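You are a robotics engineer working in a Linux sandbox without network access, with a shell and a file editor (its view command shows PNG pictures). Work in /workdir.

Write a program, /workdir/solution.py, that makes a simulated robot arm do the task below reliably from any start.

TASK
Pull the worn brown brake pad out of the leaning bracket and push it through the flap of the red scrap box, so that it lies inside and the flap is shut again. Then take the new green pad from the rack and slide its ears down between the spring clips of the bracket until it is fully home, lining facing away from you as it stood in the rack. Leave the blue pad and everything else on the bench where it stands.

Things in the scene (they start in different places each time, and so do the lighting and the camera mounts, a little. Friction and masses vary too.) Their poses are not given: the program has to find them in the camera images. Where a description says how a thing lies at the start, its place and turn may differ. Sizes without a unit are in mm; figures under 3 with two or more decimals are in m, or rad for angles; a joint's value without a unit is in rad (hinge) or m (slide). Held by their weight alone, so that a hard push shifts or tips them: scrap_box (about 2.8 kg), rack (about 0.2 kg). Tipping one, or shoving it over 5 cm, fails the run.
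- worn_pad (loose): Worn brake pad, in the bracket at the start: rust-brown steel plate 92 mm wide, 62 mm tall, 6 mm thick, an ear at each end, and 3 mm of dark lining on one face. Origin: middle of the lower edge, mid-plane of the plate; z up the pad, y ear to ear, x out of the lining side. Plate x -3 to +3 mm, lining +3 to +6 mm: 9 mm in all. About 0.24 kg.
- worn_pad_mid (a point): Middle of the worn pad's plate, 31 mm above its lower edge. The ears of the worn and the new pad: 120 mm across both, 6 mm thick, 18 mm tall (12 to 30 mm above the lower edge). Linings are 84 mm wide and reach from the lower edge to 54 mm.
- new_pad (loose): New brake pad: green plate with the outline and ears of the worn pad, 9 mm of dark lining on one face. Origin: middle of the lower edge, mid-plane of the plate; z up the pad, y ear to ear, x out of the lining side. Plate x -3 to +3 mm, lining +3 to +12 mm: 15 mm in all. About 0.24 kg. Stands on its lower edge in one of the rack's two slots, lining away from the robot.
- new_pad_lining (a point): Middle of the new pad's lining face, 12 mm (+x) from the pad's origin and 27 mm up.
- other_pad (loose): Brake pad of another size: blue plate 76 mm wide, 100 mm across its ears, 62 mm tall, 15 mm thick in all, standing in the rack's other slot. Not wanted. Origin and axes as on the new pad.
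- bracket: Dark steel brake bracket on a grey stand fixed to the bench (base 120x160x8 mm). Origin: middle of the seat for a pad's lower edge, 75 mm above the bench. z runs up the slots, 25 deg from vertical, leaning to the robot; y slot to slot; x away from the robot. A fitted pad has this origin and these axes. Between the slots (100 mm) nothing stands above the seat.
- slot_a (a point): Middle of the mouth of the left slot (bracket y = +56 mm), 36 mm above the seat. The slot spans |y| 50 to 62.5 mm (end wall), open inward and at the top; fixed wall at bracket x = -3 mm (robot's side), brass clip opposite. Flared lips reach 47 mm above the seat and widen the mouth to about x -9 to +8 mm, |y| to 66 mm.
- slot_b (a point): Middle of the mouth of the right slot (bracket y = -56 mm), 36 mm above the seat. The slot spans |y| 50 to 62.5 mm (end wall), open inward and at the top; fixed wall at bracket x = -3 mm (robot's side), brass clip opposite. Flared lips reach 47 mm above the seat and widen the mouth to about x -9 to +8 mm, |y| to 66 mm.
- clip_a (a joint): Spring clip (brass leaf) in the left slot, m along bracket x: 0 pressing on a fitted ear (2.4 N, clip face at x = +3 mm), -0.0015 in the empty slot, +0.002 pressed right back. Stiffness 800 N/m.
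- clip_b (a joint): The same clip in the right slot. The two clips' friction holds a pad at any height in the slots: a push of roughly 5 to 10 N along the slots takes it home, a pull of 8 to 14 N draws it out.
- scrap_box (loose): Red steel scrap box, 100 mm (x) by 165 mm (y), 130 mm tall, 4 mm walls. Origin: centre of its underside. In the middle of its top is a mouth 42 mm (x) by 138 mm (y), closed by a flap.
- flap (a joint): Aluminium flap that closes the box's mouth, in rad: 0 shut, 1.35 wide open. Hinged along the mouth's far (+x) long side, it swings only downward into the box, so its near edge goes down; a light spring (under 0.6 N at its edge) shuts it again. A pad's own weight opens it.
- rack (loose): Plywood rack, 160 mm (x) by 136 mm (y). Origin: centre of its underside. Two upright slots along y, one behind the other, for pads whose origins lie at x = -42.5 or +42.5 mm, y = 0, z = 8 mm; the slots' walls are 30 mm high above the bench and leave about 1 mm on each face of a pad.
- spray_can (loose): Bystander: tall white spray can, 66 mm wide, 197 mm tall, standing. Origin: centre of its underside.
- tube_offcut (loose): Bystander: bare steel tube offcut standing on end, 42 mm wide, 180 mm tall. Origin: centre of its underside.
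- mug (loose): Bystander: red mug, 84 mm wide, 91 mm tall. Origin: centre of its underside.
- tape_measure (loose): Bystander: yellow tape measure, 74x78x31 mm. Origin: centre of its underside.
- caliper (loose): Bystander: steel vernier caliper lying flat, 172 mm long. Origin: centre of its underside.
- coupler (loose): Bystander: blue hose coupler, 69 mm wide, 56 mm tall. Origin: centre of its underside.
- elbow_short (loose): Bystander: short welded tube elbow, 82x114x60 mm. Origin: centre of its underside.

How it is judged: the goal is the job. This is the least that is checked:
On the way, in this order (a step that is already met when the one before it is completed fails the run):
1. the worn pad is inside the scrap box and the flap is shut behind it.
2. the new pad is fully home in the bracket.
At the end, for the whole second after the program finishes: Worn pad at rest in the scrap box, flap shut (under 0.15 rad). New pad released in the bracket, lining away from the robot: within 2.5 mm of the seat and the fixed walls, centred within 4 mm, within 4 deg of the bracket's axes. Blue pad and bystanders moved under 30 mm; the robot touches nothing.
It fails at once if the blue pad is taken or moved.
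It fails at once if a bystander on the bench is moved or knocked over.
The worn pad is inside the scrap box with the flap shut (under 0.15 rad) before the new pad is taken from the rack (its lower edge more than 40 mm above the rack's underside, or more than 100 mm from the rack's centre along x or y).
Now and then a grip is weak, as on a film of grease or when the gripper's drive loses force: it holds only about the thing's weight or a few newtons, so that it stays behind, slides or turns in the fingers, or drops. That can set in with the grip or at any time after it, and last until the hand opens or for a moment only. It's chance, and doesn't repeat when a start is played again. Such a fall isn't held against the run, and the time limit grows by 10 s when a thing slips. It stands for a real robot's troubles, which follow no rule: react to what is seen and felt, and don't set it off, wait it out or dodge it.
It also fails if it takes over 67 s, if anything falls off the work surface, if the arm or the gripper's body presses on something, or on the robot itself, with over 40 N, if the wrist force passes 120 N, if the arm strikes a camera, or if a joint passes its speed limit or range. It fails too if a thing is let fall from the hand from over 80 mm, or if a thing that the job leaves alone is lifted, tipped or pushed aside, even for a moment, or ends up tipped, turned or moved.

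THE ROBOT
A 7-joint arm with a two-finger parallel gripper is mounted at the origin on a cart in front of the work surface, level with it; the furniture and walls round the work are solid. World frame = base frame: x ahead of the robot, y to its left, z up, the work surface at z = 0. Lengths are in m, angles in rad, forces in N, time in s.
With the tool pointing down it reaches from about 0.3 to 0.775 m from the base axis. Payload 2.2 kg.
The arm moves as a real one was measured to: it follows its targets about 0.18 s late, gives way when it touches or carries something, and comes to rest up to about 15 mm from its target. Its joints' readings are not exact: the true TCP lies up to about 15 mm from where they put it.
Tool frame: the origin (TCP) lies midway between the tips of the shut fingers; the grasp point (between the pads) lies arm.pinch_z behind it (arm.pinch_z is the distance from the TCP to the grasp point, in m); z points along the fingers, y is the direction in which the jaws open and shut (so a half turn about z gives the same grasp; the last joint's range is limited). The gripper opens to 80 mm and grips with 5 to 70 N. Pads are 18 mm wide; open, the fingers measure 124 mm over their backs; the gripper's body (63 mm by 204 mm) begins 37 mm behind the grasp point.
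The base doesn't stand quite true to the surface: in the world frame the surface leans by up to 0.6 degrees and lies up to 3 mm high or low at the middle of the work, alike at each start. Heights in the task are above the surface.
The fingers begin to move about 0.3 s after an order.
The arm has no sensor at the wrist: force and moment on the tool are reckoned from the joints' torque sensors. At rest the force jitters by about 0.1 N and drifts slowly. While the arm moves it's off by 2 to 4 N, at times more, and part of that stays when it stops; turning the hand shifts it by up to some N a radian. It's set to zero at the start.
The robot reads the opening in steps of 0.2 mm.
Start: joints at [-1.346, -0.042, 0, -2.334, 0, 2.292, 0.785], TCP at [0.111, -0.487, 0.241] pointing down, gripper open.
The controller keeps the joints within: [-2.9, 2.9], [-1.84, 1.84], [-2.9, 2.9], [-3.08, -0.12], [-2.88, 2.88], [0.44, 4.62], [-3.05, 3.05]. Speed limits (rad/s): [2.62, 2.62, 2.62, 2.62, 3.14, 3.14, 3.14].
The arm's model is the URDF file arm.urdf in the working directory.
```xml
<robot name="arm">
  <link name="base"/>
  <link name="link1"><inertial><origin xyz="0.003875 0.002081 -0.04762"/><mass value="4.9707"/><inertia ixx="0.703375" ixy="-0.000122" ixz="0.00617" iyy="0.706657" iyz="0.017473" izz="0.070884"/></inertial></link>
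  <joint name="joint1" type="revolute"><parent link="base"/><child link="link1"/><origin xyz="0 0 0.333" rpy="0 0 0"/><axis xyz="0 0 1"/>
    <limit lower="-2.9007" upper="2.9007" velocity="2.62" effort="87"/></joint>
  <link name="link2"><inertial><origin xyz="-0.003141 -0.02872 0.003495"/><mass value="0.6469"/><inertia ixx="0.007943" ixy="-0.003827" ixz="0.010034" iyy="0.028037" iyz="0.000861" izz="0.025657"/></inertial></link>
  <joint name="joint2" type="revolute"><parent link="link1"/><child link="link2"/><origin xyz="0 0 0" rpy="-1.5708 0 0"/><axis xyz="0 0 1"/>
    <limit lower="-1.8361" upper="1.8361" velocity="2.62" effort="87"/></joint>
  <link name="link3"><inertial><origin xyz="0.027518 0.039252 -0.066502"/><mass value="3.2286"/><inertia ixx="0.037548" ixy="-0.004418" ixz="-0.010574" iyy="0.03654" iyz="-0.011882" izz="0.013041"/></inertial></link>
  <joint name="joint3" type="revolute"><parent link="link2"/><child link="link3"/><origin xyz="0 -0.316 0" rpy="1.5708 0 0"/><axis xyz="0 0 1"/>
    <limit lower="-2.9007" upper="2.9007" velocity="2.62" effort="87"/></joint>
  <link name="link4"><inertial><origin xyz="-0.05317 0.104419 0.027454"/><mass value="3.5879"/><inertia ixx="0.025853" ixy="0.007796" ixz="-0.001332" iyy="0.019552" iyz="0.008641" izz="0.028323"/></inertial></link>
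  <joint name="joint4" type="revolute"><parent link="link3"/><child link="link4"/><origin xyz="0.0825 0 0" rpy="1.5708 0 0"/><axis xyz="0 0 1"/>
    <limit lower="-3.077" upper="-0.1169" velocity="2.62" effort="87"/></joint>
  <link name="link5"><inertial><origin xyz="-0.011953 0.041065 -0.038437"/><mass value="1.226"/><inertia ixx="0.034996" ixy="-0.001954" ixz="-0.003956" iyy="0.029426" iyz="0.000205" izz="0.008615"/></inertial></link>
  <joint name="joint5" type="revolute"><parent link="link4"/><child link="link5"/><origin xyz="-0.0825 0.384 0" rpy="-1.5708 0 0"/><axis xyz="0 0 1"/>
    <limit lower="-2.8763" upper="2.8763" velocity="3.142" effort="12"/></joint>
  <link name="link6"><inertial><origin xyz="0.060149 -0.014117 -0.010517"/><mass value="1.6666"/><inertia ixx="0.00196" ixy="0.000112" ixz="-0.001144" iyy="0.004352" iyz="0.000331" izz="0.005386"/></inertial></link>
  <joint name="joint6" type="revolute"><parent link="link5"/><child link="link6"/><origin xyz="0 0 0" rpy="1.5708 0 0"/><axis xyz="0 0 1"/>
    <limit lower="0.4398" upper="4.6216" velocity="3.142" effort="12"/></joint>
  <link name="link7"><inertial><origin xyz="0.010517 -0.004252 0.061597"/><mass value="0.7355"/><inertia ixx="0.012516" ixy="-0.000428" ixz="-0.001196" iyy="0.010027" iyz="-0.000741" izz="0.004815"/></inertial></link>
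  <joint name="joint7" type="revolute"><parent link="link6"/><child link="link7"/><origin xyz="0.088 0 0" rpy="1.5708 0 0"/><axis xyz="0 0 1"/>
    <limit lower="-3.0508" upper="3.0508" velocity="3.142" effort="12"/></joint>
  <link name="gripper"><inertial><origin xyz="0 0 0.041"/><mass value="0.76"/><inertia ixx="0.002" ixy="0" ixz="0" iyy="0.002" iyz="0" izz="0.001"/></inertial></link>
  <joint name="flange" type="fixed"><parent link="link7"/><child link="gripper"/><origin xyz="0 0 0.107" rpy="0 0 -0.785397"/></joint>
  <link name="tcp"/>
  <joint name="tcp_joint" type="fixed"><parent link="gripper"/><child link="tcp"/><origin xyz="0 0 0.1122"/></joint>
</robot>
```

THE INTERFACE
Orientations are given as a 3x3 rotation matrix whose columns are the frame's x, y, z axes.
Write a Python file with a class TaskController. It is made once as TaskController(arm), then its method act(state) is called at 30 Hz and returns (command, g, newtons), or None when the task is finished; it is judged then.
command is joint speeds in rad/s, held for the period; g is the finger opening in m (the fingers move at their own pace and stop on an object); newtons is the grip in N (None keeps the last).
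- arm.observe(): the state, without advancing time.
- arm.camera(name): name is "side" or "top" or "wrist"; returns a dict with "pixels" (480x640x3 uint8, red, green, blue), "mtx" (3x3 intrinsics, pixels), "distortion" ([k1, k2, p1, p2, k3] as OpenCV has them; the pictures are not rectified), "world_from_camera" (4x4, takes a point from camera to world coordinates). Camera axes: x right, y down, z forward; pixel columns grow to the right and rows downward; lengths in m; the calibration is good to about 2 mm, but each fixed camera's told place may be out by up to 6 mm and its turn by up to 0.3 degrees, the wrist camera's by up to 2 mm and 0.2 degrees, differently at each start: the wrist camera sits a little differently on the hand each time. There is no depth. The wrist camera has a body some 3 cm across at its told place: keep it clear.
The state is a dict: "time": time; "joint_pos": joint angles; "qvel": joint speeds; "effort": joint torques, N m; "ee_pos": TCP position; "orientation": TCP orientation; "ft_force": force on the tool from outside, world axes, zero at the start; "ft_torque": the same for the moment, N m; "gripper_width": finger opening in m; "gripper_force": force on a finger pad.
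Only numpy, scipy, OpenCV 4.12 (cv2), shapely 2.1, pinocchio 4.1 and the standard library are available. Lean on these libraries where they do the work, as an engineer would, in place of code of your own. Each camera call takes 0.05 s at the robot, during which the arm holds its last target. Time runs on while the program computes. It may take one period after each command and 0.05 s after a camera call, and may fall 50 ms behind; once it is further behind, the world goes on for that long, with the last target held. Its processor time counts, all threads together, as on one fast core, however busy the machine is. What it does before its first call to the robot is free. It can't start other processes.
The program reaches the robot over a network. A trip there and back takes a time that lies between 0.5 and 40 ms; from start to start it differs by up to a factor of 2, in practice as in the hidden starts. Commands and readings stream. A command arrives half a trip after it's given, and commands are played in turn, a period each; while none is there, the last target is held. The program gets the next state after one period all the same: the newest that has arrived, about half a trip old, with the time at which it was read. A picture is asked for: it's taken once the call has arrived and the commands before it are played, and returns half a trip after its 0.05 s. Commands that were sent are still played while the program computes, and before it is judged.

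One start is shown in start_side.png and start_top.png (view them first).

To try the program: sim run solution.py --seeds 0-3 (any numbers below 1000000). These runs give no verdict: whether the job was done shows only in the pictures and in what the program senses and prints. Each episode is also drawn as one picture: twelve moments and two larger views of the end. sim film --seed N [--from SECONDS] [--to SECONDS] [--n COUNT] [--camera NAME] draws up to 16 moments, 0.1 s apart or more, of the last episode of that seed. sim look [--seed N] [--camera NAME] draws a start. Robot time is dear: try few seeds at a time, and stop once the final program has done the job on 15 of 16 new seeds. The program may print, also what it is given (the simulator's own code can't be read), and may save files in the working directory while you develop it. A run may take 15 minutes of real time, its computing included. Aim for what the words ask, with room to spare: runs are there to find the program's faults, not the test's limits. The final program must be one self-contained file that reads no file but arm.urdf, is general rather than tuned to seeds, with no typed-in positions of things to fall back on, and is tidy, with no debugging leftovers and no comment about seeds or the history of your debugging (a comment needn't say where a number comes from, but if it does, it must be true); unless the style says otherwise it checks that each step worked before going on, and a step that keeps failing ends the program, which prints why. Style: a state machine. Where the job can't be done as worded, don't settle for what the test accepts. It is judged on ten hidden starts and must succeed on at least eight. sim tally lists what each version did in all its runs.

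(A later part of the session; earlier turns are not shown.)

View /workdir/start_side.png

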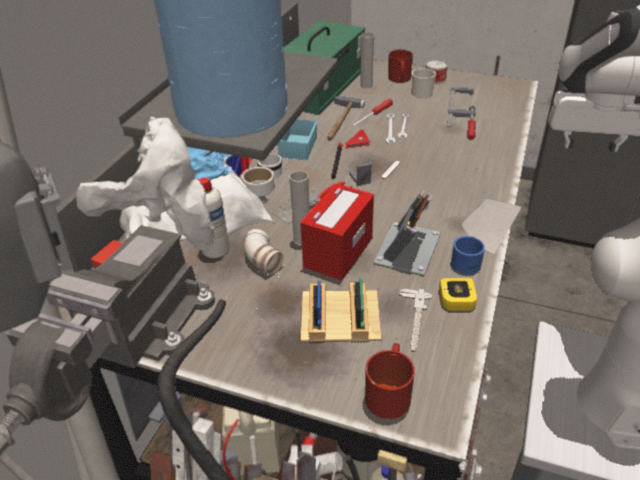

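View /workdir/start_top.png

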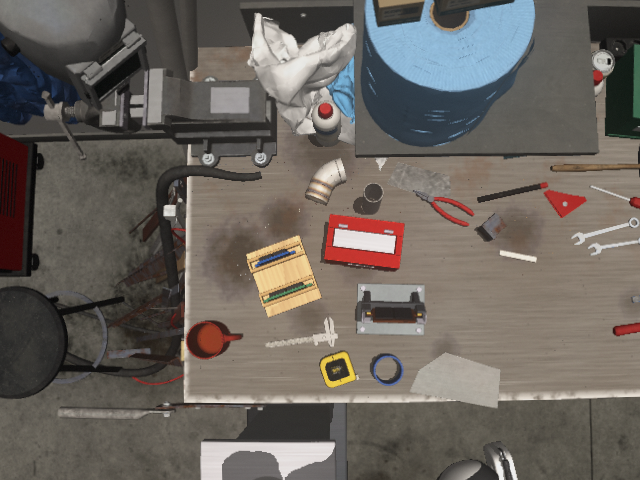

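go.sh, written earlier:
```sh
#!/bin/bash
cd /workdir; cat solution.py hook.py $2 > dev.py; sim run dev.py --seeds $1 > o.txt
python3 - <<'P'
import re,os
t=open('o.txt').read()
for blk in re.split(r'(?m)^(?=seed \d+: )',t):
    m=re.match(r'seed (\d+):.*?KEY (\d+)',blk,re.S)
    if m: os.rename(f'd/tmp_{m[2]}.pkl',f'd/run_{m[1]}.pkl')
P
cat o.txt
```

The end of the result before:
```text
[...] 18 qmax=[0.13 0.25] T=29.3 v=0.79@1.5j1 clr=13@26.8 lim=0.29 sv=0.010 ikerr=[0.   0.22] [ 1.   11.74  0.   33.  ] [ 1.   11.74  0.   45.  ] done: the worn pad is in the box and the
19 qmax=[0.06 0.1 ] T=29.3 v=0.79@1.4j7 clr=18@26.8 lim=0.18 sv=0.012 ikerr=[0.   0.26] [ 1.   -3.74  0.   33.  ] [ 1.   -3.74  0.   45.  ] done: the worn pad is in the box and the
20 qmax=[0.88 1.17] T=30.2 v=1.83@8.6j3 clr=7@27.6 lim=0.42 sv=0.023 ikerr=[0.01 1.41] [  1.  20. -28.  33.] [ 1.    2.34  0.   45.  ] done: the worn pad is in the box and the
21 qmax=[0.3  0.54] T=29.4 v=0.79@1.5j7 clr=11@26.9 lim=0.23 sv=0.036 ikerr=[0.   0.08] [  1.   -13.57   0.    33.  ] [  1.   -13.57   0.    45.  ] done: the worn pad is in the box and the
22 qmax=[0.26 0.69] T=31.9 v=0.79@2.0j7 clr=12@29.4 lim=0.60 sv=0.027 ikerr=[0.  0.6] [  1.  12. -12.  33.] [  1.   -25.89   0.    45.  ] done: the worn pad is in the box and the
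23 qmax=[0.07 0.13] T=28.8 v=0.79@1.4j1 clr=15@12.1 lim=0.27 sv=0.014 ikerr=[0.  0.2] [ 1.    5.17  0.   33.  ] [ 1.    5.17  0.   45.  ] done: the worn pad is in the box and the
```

```bash
cd /workdir; python3 - <<'E'
exec(open('ed.py').read())
rep('''        for _ in range(4):
            q = self.ik(T, q, q, 6)
''','''        for _ in range(3):
            q = self.ik(T, q, q * (1, 1, 0, 1, 0, 1, 1), 7)
''')
rep("norm(error[3:]) < .01 else","norm(error[3:]) < .03 else")
sub('def easy_roll','def grasp_options','''def easy_roll(bracket):
    """The roll that is easiest on the wrist at the bracket.

    There the hand points almost along the forearm, and a slight sideways lean takes large turns of the
    joints. A small roll removes that lean; a large lean does no harm and is left alone.
    """
    x, y, _ = apply(bracket, (0, 0, .07))
    _, ny, nz = np.array([-y, x, 0]) @ bracket[:3, :3]
    roll = np.arctan(nz / ny)
    return roll if abs(roll) < np.radians(13) else 0.


''')
save()
E
OMP_NUM_THREADS=1 python3 t8.py | cut -c1-170
```

```text
0 qmax=[0.46 0.41] T=30.5 v=0.79@15.7j7 clr=20@27.9 lim=0.43 sv=0.073 ikerr=[0.   0.06] [ 1.  0. 12. 33.] [ 1.  0.  0. 45.] done: the worn pad is in the box and the
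1 qmax=[0.47 0.46] T=30.1 v=0.79@1.8j7 clr=20@27.5 lim=0.53 sv=0.078 ikerr=[0.   0.05] [ 1.  0.  0. 33.] [ 1.  0.  0. 45.] done: the worn pad is in the box and the
2 qmax=[0.09 0.18] T=28.9 v=0.79@1.4j1 clr=15@26.4 lim=0.54 sv=0.038 ikerr=[0.   0.06] [ 1.    8.59  0.   33.  ] [ 1.    8.59  0.   45.  ] done: the worn pad is in the bo
3 qmax=[2.13 0.39] T=29.3 v=1.81@4.5j3 clr=17@26.8 lim=0.01 sv=0.005 ikerr=[0.05 1.5 ] [ 1.   -5.93  0.   33.  ] [ 1.  0.  0. 45.] done: the worn pad is in the box and th
4 qmax=[0.05 0.08] T=29.0 v=0.79@1.5j1 clr=18@18.4 lim=0.52 sv=0.038 ikerr=[0.   0.05] [ 1.    4.01  0.   33.  ] [ 1.    4.01  0.   45.  ] done: the worn pad is in the bo
5 qmax=[0.14 0.21] T=28.7 v=0.79@1.4j7 clr=14@26.1 lim=0.36 sv=0.019 ikerr=[0.  0.2] [ 1.   -9.96  0.   33.  ] [ 1.   -9.96  0.   45.  ] done: the worn pad is in the box 
6 qmax=[0.45 0.54] T=30.5 v=0.79@1.9j7 clr=20@28.0 lim=0.57 sv=0.080 ikerr=[0.   0.05] [ 1.  0.  0. 33.] [ 1.  0.  0. 45.] done: the worn pad is in the box and the
7 qmax=[0.11 0.16] T=29.2 v=0.79@1.4j7 clr=15@26.7 lim=0.47 sv=0.031 ikerr=[0.   0.09] [ 1.   -8.78  0.   33.  ] [ 1.   -8.78  0.   45.  ] done: the worn pad is in the bo
8 qmax=[1.29 1.04] T=29.0 v=0.97@27.6j7 clr=7@26.4 lim=0.32 sv=0.018 ikerr=[0.05 1.68] [  1. -20.  16.  33.] [ 1.   -6.06  0.   45.  ] done: the worn pad is in the box an
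9 qmax=[0.39 0.63] T=30.5 v=0.79@2.0j7 clr=20@27.9 lim=0.56 sv=0.081 ikerr=[0.   0.06] [ 1.  0.  0. 33.] [ 1.  0.  0. 45.] done: the worn pad is in the box and the
10 qmax=[0.14 0.3 ] T=29.0 v=0.79@1.5j7 clr=13@26.5 lim=0.35 sv=0.018 ikerr=[0.   0.23] [  1.   -10.89   0.    33.  ] [  1.   -10.89   0.    45.  ] done: the worn pad is 
11 qmax=[0.15 0.26] T=29.4 v=0.79@1.5j1 clr=7@26.9 lim=0.20 sv=0.002 ikerr=[0.   0.45] [ 1.   11.35  0.   39.  ] [ 1.   11.35  0.   45.  ] done: the worn pad is in the bo
12 qmax=[0.17 0.28] T=28.9 v=0.79@1.4j7 clr=14@26.3 lim=0.15 sv=0.006 ikerr=[0.   0.35] [ 1.  -9.1  0.  33. ] [ 1.  -9.1  0.  45. ] done: the worn pad is in the box and t
13 qmax=[0.12 0.26] T=28.9 v=0.79@1.5j7 clr=13@26.4 lim=0.62 sv=0.045 ikerr=[0.   0.05] [  1.   -10.77   0.    33.  ] [  1.   -10.77   0.    45.  ] done: the worn pad is 
14 qmax=[0.14 0.22] T=29.5 v=0.79@1.5j7 clr=14@27.0 lim=0.11 sv=0.000 ikerr=[0.  0.3] [  1.  -10.2   0.   33. ] [  1.  -10.2   0.   45. ] done: the worn pad is in the box
15 qmax=[0.05 0.07] T=29.0 v=0.79@22.7j7 clr=17@26.4 lim=0.54 sv=0.045 ikerr=[0.   0.05] [ 1.    5.15  0.   33.  ] [ 1.    5.15  0.   45.  ] done: the worn pad is in the 
16 qmax=[0.51 0.62] T=30.3 v=0.79@1.8j7 clr=20@27.7 lim=0.60 sv=0.066 ikerr=[0.   0.06] [ 1.  0.  0. 33.] [ 1.  0.  0. 45.] done: the worn pad is in the box and the
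17 qmax=[0.08 0.09] T=29.0 v=0.79@1.4j1 clr=18@26.4 lim=0.09 sv=0.003 ikerr=[0.   0.14] [ 1.    3.05  0.   33.  ] [ 1.    3.05  0.   45.  ] done: the worn pad is in the b
18 qmax=[0.15 0.24] T=29.3 v=0.79@1.5j1 clr=13@26.8 lim=0.29 sv=0.010 ikerr=[0.   0.24] [ 1.   11.74  0.   33.  ] [ 1.   11.74  0.   45.  ] done: the worn pad is in the b
19 qmax=[0.06 0.1 ] T=29.3 v=0.79@1.4j7 clr=18@26.8 lim=0.18 sv=0.012 ikerr=[0.   0.25] [ 1.   -3.74  0.   33.  ] [ 1.   -3.74  0.   45.  ] done: the worn pad is in the b
20 qmax=[0.83 1.2 ] T=30.2 v=1.76@8.6j3 clr=7@27.6 lim=0.42 sv=0.023 ikerr=[0.01 1.36] [  1.  20. -28.  33.] [ 1.    2.34  0.   45.  ] done: the worn pad is in the box an
21 qmax=[0.49 0.44] T=30.3 v=0.79@1.7j7 clr=20@27.8 lim=0.37 sv=0.070 ikerr=[0.   0.07] [ 1.  0.  0. 33.] [ 1.  0.  0. 45.] done: the worn pad is in the box and the
22 qmax=[0.32 0.56] T=31.3 v=0.79@2.0j7 clr=12@28.7 lim=0.64 sv=0.090 ikerr=[0.   0.05] [  1.  12. -12.  33.] [ 1.  0.  0. 45.] done: the worn pad is in the box and the
23 qmax=[0.09 0.12] T=28.8 v=0.79@1.4j1 clr=15@12.1 lim=0.27 sv=0.014 ikerr=[0.   0.21] [ 1.    5.17  0.   33.  ] [ 1.    5.17  0.   45.  ] done: the worn pad is in the b
```

```bash
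cd /workdir; python3 - <<'E'
exec(open('ed.py').read())
rep("(self.hi - q).min()) > .1","(self.hi - q).min()) > .03")
rep("self.bracket @ shift(z=.06)]","self.bracket @ shift(z=.045)]")
rep("self.stroke(axis, .055, .06, 22)","self.stroke(axis, .04, .06, 22)")
rep("hand_at(start + .04), hand_at(.04))","hand_at(start + .015), hand_at(.03))")
rep("shift(z=way + .03)","shift(z=way + .012)")
rep("pose(p=.06 * where[:3, 2])","pose(p=.045 * where[:3, 2])")
rep("pose(R, (0, 0, .07))","pose(R, (0, 0, .06))")
save()
E
OMP_NUM_THREADS=1 python3 t8.py | cut -c1-150 | egrep '^(3|8|14|17|20) '; ./go.sh 0-1
```

```text
3 qmax=[0.09 0.15] T=28.7 v=0.79@1.4j7 clr=17@26.2 lim=0.01 sv=0.003 ikerr=[0.   0.23] [ 1.   -5.93  0.   33.  ] [ 1.   -5.93  0.   45.  ] done: the w
8 qmax=[1.84 0.34] T=30.3 v=1.00@25.1j1 clr=6@17.6 lim=0.32 sv=0.018 ikerr=[0.   1.03] [  1. -20.  16.  33.] [ 1.   -6.06  0.   45.  ] done: the worn 
14 qmax=[0.14 0.22] T=29.2 v=0.79@23.0j4 clr=14@26.7 lim=0.11 sv=0.001 ikerr=[0.01 0.43] [  1.  -10.2   0.   33. ] [  1.  -10.2   0.   45. ] done: the
17 qmax=[0.08 0.09] T=28.7 v=0.79@1.4j1 clr=18@26.1 lim=0.09 sv=0.003 ikerr=[0.   0.15] [ 1.    3.05  0.   33.  ] [ 1.    3.05  0.   45.  ] done: the 
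20 qmax=[1.22 1.15] T=29.9 v=1.64@5.8j3 clr=7@27.3 lim=0.43 sv=0.030 ikerr=[0.03 1.17] [  1.  20. -28.  33.] [ 1.    2.34  0.   45.  ] done: the worn 
seed 0: ran (31.47 s, 0.78 s of it while the program computed)
  peaks (forces smoothed over 0.04 s; joint_speed as a share of its limit): {'wrist_N': 34.67, 'joint_speed': 0.56}
  printed:
    [  0.0 s] survey
          Grasp(side=1, roll=np.float64(0.0), along=0.012, height=0.033)
          Grasp(side=1, roll=np.float64(0.0), along=0.0, height=0.045)
    [  0.9 s] sight_worn
          fit 4.9 worn pad n=1 a=0.98 [  1.6 -14.4   5.8] [-0.1 -0.1  0.4]
          fit 5.9 worn pad n=2 a=0.90 [-1.3 -0.5 -3.1] [-0.4  0.1  0.6]
    [  5.9 s] pull_worn
          fit 9.3 worn pad n=1 a=0.65 [0.8 0.  0.2] [ 0.  -0.7 -0. ]
          fit 9.7 worn pad n=1 a=0.87 [0.  4.  0.6] [-0.2  0.   0. ]
    [  9.7 s] the worn pad has slid 4 mm in the fingers
    [ 11.0 s] sight_worn
          fit 12.1 worn pad n=1 a=0.98 [0.6 0.1 9.5] [-1.  -0.2 -0.1]
          fit 13.1 worn pad n=2 a=0.90 [-0.2  2.1 -0.1] [0.5 0.2 0.1]
    [ 13.1 s] pull_worn
          fit 15.8 worn pad n=1 a=0.84 [ 0.7  1.4 -0.3] [-0.2  0.6  0.3]
          fit 16.2 worn pad n=1 a=0.93 [0.1 0.7 0.4] [-0.2 -0.  -0.1]
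          fit 17.1 worn pad n=1 a=0.90 [0.1 0.5 0.2] [-0.2 -0.1 -0.1]
    [ 17.1 s] post_worn
          fit 20.3 worn pad n=1 a=0.39 [ 0.   0.8 -0.6] [-0.8 -0.  -0. ]
          fit 20.3 worn pad n=1 a=0.38 [-0.   1.1 11. ] [-0.7 -0.  -0. ]
          fit 20.3 worn pad n=1 a=0.37 [  0.    0.7 -11.9] [-2.3 -0.  -0. ]
          fit 20.3 worn pad n=1 a=0.38 [ 0.   0.6 -0.9] [-15.1  -0.   -0. ]
          fit 20.3 worn pad n=1 a=0.36 [ 0.  -0.8  1.2] [ 8.6 -0.   0. ]
          fit 20.3 worn pad n=1 a=0.35 [-0.   0.8 21. ] [-0.8 -0.  -0. ]
          fit 20.3 scrap box n=1 a=0.99 [  1.  -13.3   3.9] [-0.1  0.   1. ]
    [ 23.1 s] letting go 69 mm above the box's floor
    [ 24.8 s] check_box
    [ 26.1 s] check_box
    [ 27.5 s] check_box
    [ 28.8 s] check_box
    [ 30.2 s] stopped: check_box was tried 4 times without getting further
    KEY 2353849689
seed 1: ran (31.51 s, 0.77 s of it while the program computed)
  peaks (forces smoothed over 0.04 s; joint_speed as a share of its limit): {'wrist_N': 33.85, 'joint_speed': 0.56}
  printed:
    [  0.0 s] survey
          Grasp(side=1, roll=np.float64(0.0), along=0.0, height=0.033)
          Grasp(side=1, roll=np.float64(0.0), along=0.0, height=0.045)
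    [  0.9 s] sight_worn
          fit 5.0 worn pad n=1 a=0.99 [  5.4 -20.7   3.3] [-0.  -0.   0.3]
          fit 6.1 worn pad n=2 a=0.93 [-1.8 -1.3 -4.8] [-0.4  0.   0.6]
    [  6.1 s] pull_worn
          fit 9.5 worn pad n=1 a=0.67 [0.5 0.1 0.2] [ 0.  -0.7  0.3]
          fit 9.9 worn pad n=1 a=0.84 [0.1 4.3 0.4] [-0.5 -0.  -0. ]
    [  9.9 s] the worn pad has slid 4 mm in the fingers
    [ 11.2 s] sight_worn
          fit 12.3 worn pad n=1 a=0.98 [ 0.6  0.5 10.4] [-1.4 -0.2 -0.1]
          fit 13.3 worn pad n=2 a=0.93 [-0.1  1.9 -0. ] [0.7 0.3 0. ]
    [ 13.3 s] pull_worn
          fit 16.0 worn pad n=1 a=0.69 [ 0.8  0.7 -0.1] [-0.1  0.1  0.1]
          fit 16.4 worn pad n=1 a=0.90 [0.1 1.9 0.7] [-0.7 -0.  -0. ]
          fit 17.3 worn pad n=1 a=0.98 [0.1 1.7 0.2] [-0.6 -0.1 -0.1]
    [ 17.3 s] post_worn
          fit 20.6 worn pad n=1 a=0.58 [0.1 1.7 0.1] [-0.8 -0.  -0. ]
          fit 20.6 worn pad n=1 a=0.58 [ 0.   1.7 11.9] [-0.7 -0.  -0. ]
          fit 20.6 worn pad n=1 a=0.59 [  0.1   1.7 -11.8] [-0.8 -0.  -0. ]
          fit 20.6 worn pad n=1 a=0.56 [ 0.   0.6 -0.8] [-13.6  -0.   -0.1]
          fit 20.6 worn pad n=1 a=0.58 [0.1 1.5 0.5] [13.4 -0.  -0. ]
          fit 20.6 worn pad n=1 a=0.57 [ 0.   1.7 21.8] [-0.7 -0.  -0. ]
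          fit 20.6 scrap box n=1 a=0.89 [  6.  -19.2   4.7] [-1.2  0.1  0.2]
    [ 23.2 s] letting go 70 mm above the box's floor
    [ 24.8 s] check_box
    [ 26.1 s] check_box
    [ 27.5 s] check_box
    [ 28.9 s] check_box
    [ 30.2 s] stopped: check_box was tried 4 times without getting further
    KEY 2904486123
seed 0 drawn, picture: /workdir/pics/film_30_0.png
seed 1 drawn, picture: /workdir/pics/film_30_1.png
2 run
```

```bash
cd /workdir; cat > show.py <<'E'
import sys,pickle
from solution import *
from plot import plot
L=pickle.load(open(f'd/run_{sys.argv[1]}.pkl','rb'));k=Kinematics()
t0,t1=(float(sys.argv[2]),float(sys.argv[3])) if len(sys.argv)>2 else (0,999)
log=[l for l in L['log'] if t0<=l['time']<=t1];t=[l['time'] for l in log];A=lambda n:np.array([l[n] for l in log])
E=np.array([k.error(log[max(i-3,0)]['goal'],l['joint_pos']) for i,l in enumerate(log)])
plot([('z',t,[A('ee_pos')[:,2],A('goal')[:,2,3]]),('err mm',t,E[:,:3].T.clip(-.012,.012)*1e3),('err deg',t,np.degrees(E[:,3:].T)),('F',t,A('ft_force').T),('M',t,A('ft_torque').T),('w',t,[A('gripper_width')*1e3,A('g')*1e3]),('gf',t,[A('gripper_force')])],'p.png')
ims=[];S={x.name:x for x in(WORN,NEW,BOX)}
for ts,n,shot in L['shots'][2:]:
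    if not t0<=ts<=t1: continue
    im=shot['pixels'][...,::-1].copy();fs=[f for f in L['fits'] if np.array_equal(f['views'][0]['T'],shot['world_from_camera'])]
    if fs:
        f=max(fs,key=lambda f:f['a']);v=View(shot,f['views'][0]['screens'])
        for p in S[f['name']].outline(v,f['T'],f['fixtures'])[1]: cv2.circle(im,tuple(np.round(p).astype(int).tolist()),1,(0,255,255),-1)
    cv2.putText(im,f'{ts:.1f}',(100,25),0,.8,(0,255,255),2);ims.append(im[:,80:460] if n=='wrist' else cv2.resize(im,(380,480)))
while len(ims)%5: ims.append(0*ims[0])
cv2.imwrite('m.png',np.vstack([np.hstack(ims[i:i+5]) for i in range(0,len(ims),5)]))
E
python3 show.py 0 0 26
```

View /workdir/m.png

View /workdir/p.png

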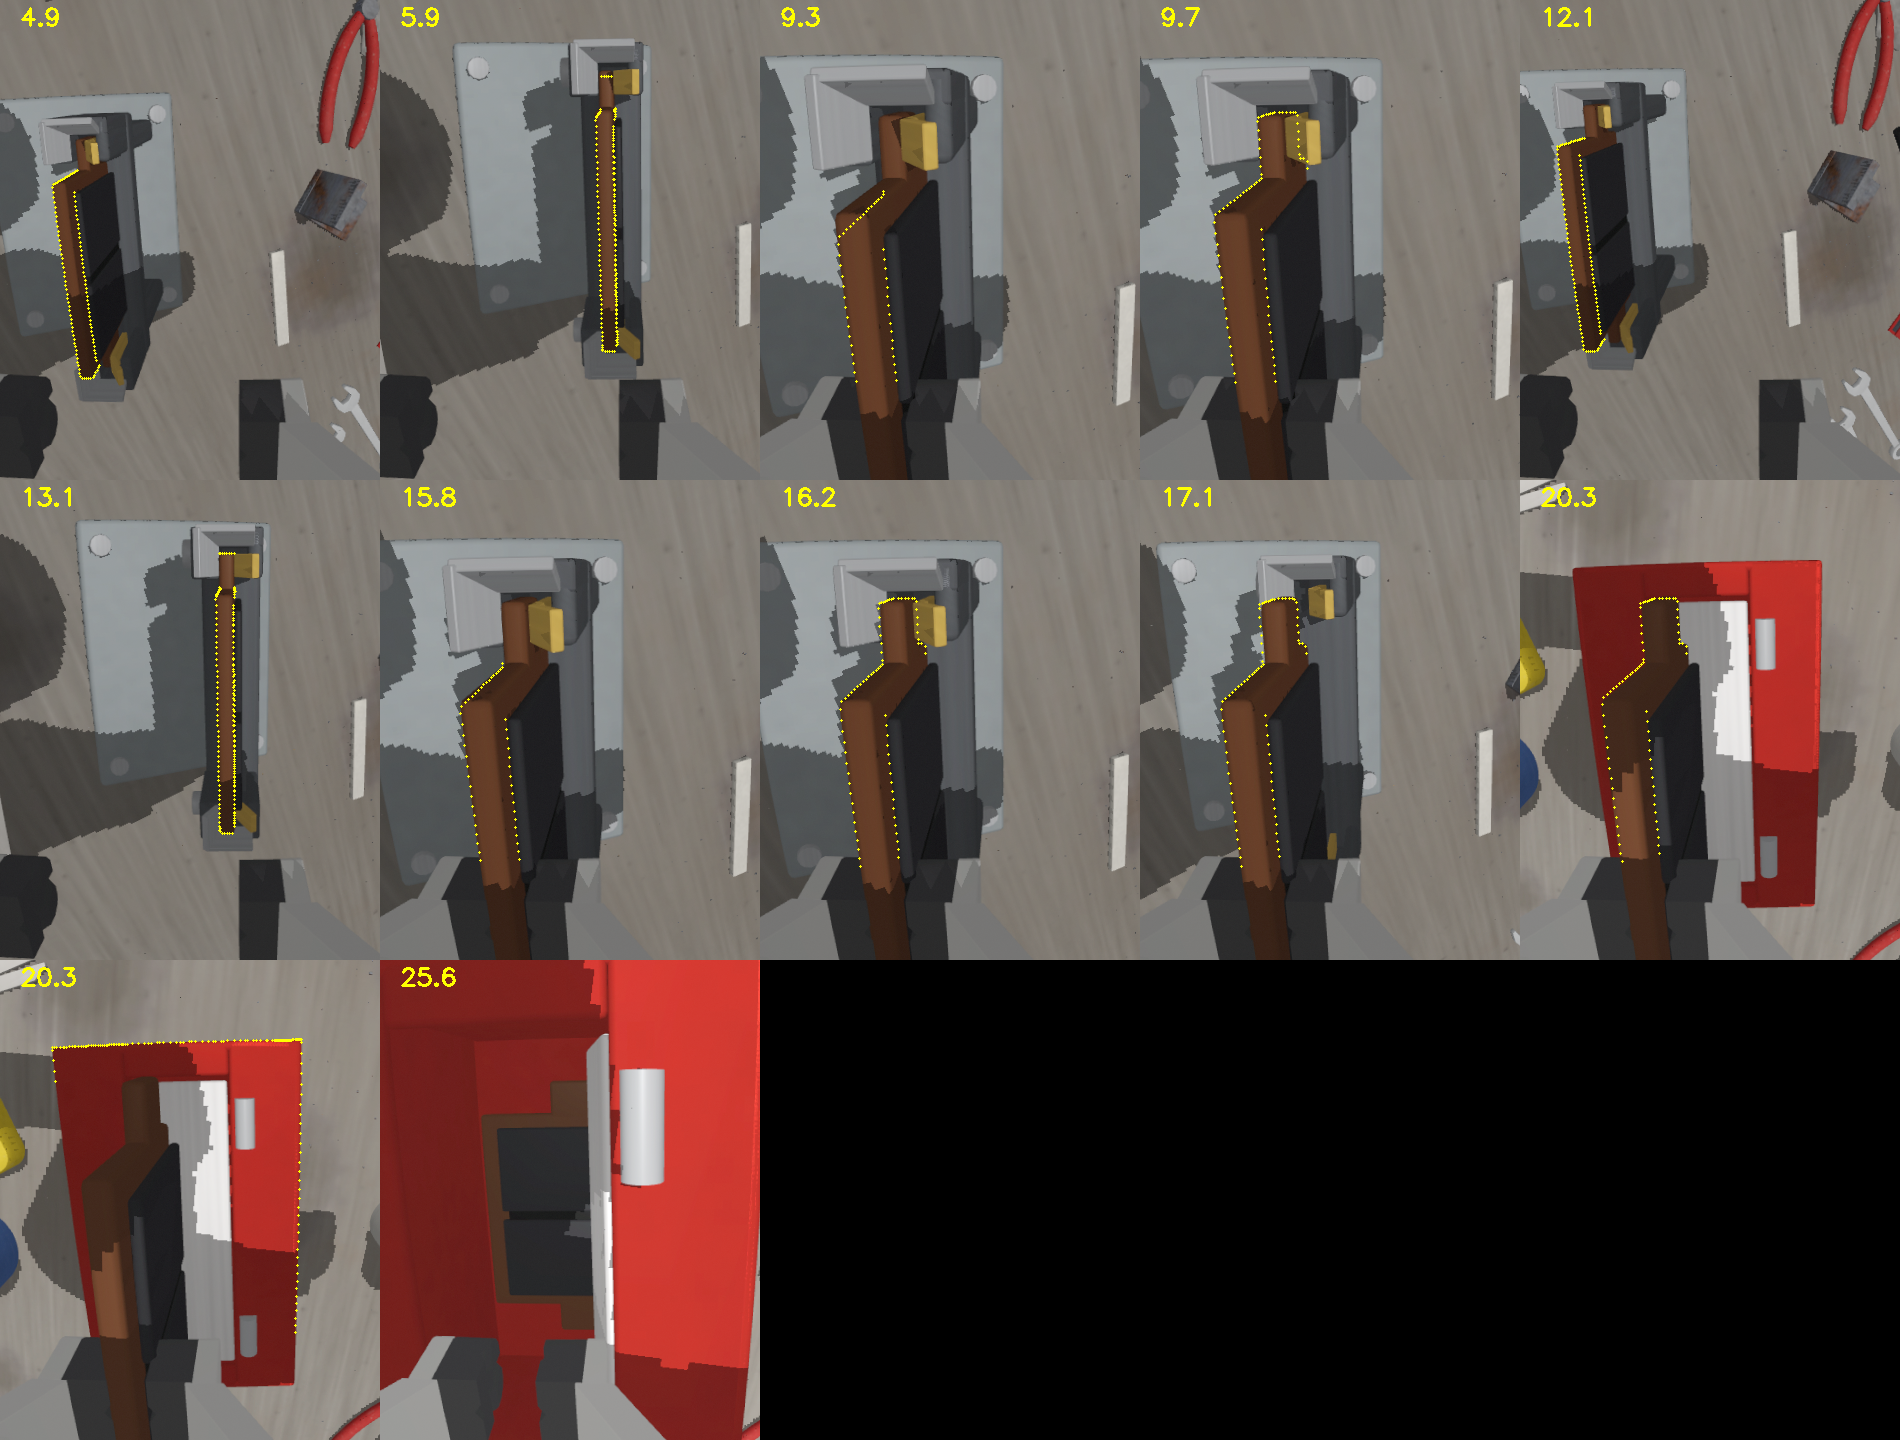

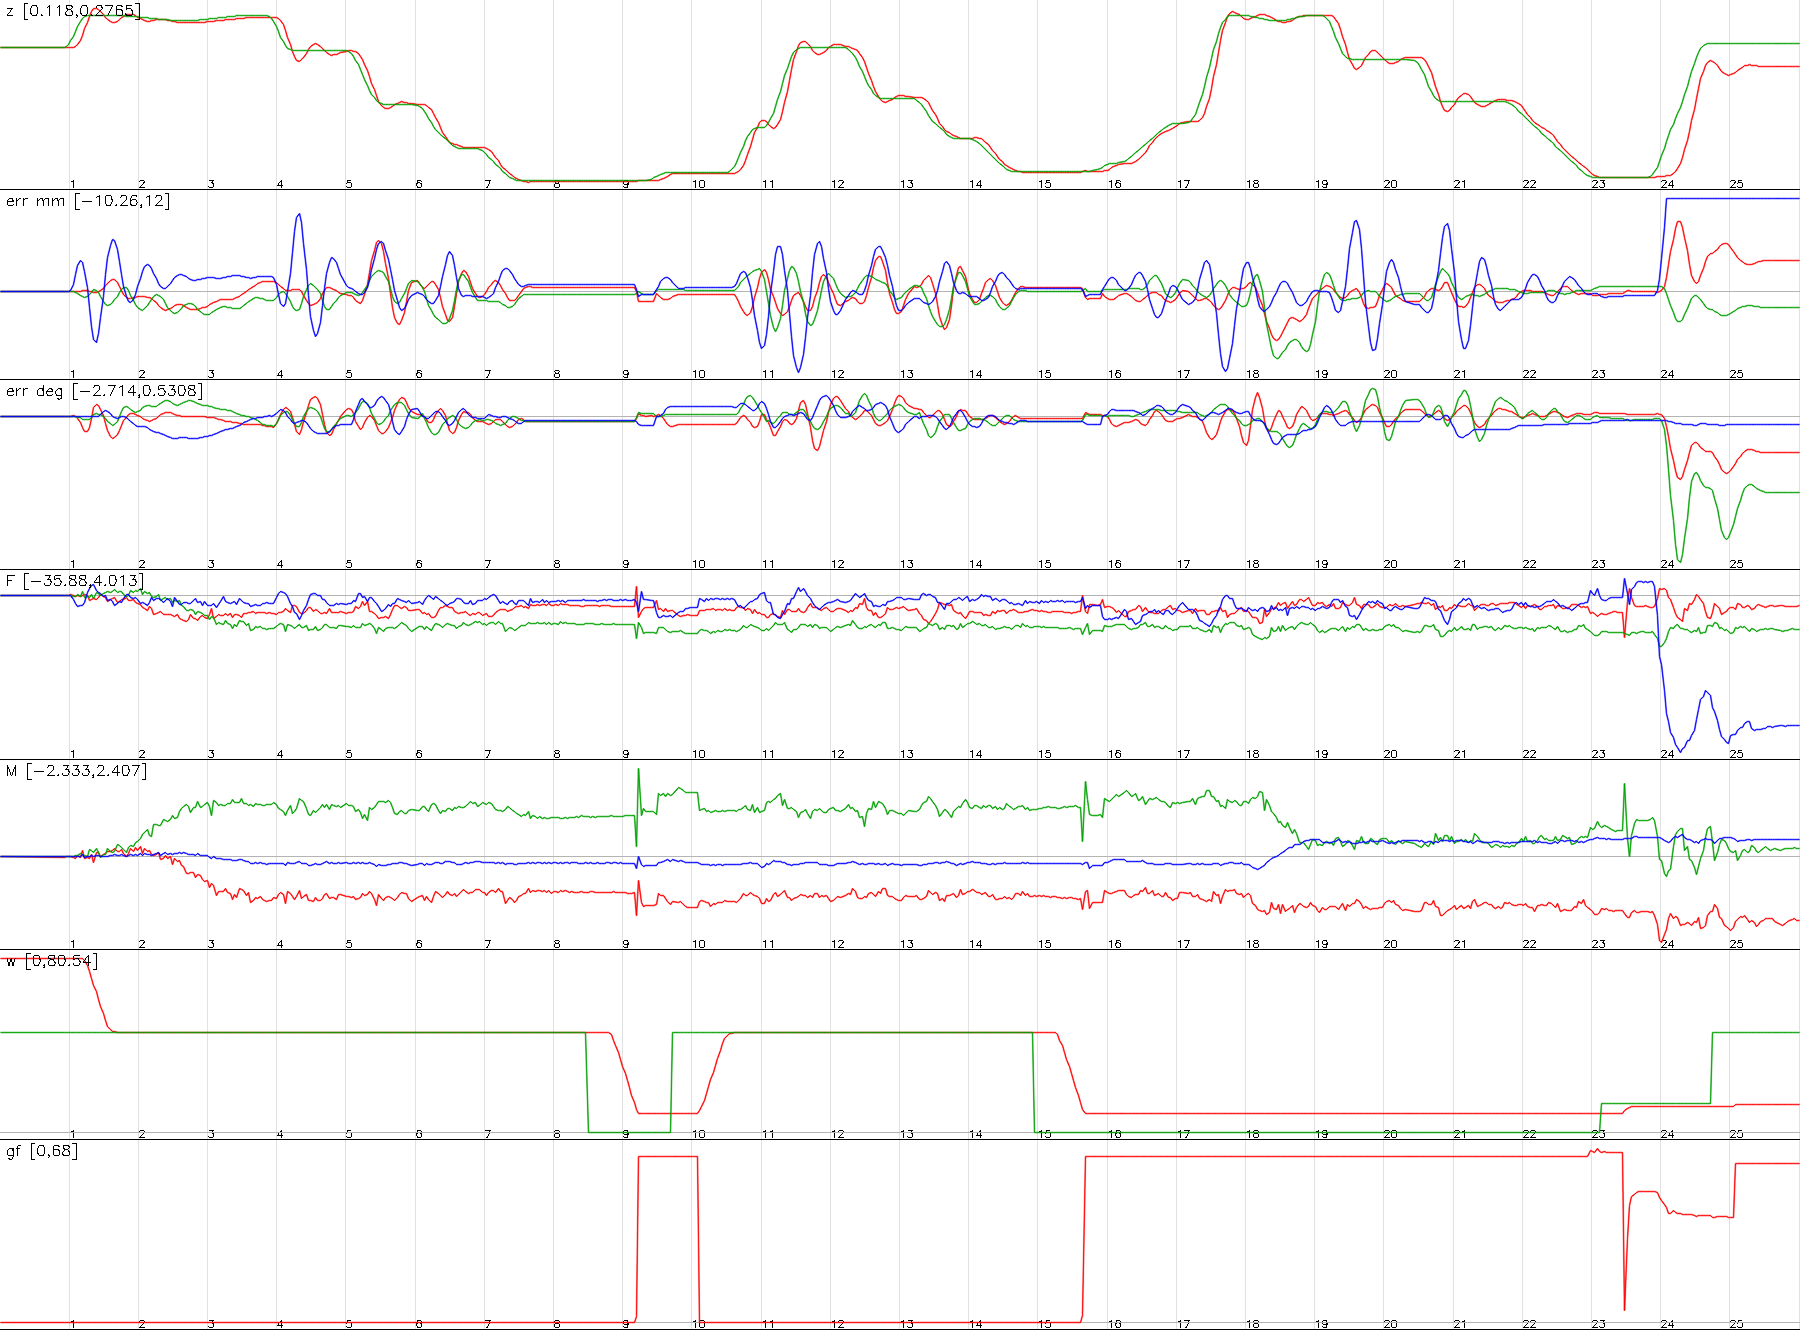

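```bash
cd /workdir; cat > t10.py <<'E'
import sys,pickle
from solution import *
import solution as S
np.set_printoptions(precision=1,suppress=True,linewidth=200)
def mk(d):
    v=View.__new__(View);v.__dict__.update(d);return v
def zoom(v,shape,T,fx,z=3):
    P,uv,n=shape.outline(v,T,fx);x0,y0=np.maximum(uv.min(0)-20,0).astype(int)
    im=cv2.resize(np.pad(v.rgb,((0,200),(0,200),(0,0)))[y0:y0+380,x0:x0+130,::-1],None,fx=z,fy=z,interpolation=2);im=cv2.convertScaleAbs(im,alpha=1.6)
    for p in uv: cv2.circle(im,tuple(np.round((p-(x0,y0)+.5)*z-.5).astype(int).tolist()),1,(0,255,255),-1)
    return im
if __name__=='__main__':
  ims=[]
  for s in(0,1):
    L=pickle.load(open(f'd/run_{s}.pkl','rb'));F=L['fits'];B=F[1]['T'];V=[mk(F[i]['views'][0]) for i in range(3)]
    for vs,fx in(([0],SLOTS),([1],SLOTS),([2],SLOTS),([2],[]),([0,1],SLOTS),([0,2],SLOTS),([1,2],SLOTS),([0,1,2],SLOTS)):
        T=B@shift(y=.002)
        for _ in range(2):T,a=fit(WORN,[V[i] for i in vs],T,(10,10,8,.7,.7,4),fx)
        print(s,vs,*gap(B@shift(z=.06),T@shift(z=.06)),round(a,2))
    if s==0: ims=[zoom(V[0],WORN,B,SLOTS),zoom(V[1],WORN,B,SLOTS),zoom(V[1],WORN,fit(WORN,[V[1]],B,(10,10,8,.7,.7,4),SLOTS)[0],SLOTS),zoom(V[2],WORN,fit(WORN,[V[2]],B@shift(y=.003),(10,10,8,.7,.7,4),[])[0],[])]
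  cv2.imwrite('m.png',np.hstack(ims))
E
python3 t10.py
python3 - <<'E'
s=open('/workdir/ident.py').read()
s=s.replace("def simulate","""for key in (0,1):
    log=[l for l in pickle.load(open(f'd/run_{key}.pkl','rb'))['log'] if l['time']<8.5]
    D.append({n:np.array([l[n] for l in log]) for n in('time','joint_pos','qc','qvel','ft_force')})
def simulate""").replace("[(simulate(p,d,p[25])-d['joint_pos']).ravel() for d in D[:]]","[(lambda e:e-e.mean(0))(simulate(p,d,p[27+i])-d['joint_pos']).ravel() for i,d in enumerate(D)]").replace(".03,.1]",".03,.1,.04,.04,.04,.04]").replace("d=D[0];s=simulate(p,d,p[25])","d=D[2];s=simulate(p,d,p[29])").replace("'m.png'","'p.png'")
open('/workdir/ident2.py','w').write(s)
E
OMP_NUM_THREADS=1 python3 ident2.py
```

View /workdir/m.png

```text
0 [0] [1.1 0.2 2.8] [-0.1 -0.1 -0.4] 0.98
0 [1] [0.1 1.9 2.6] [0.2 0.2 0.1] 0.99
0 [2] [1.4 4.7 2.9] [-0.5 -0.3  0. ] 0.98
0 [2] [1.4 4.7 2.9] [-0.6 -0.4  0.1] 0.85
0 [0, 1] [0.  0.4 0. ] [-0.5  0.   0.1] 0.91
0 [0, 2] [1.5 4.9 3.7] [-0.7 -0.2 -0.1] 0.81
0 [1, 2] [-0.   3.4 -0.9] [-0.3  0.1  0.1] 0.87
0 [0, 1, 2] [ 0.1  2.4 -0.1] [-0.6  0.4 -0.1] 0.81
1 [0] [1.6 1.  4.3] [-0.1 -0.1 -0.4] 0.99
1 [1] [0.1 2.3 3.5] [0.1 0.3 0. ] 1.0
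1 [2] [1.4 5.5 4.5] [-0.7 -0.5 -0.1] 0.98
1 [2] [1.3 5.5 4.3] [-1.  -0.8  0. ] 0.85
1 [0, 1] [-0.   0.1 -0. ] [-0.5  0.   0.1] 0.93
1 [0, 2] [1.3 5.3 3.8] [-0.6 -0.5  0.2] 0.81
1 [1, 2] [0.  4.2 0.5] [-0.2  0.2  0.1] 0.89
1 [0, 1, 2] [0.  2.3 0.1] [-0.1  0.2  0. ] 0.86
[37.585 31.96  61.447 31.395 43.358 32.377 16.414]
[4.599 6.147 7.808 5.906 3.888 2.841 1.805]
[0.775 1.276 0.751 1.102 1.148 0.831 0.725]
[366.827  17.22   36.582   2.506   0.03    0.075   0.057   0.058   0.058
   0.058]
0.0019338266173185804
```

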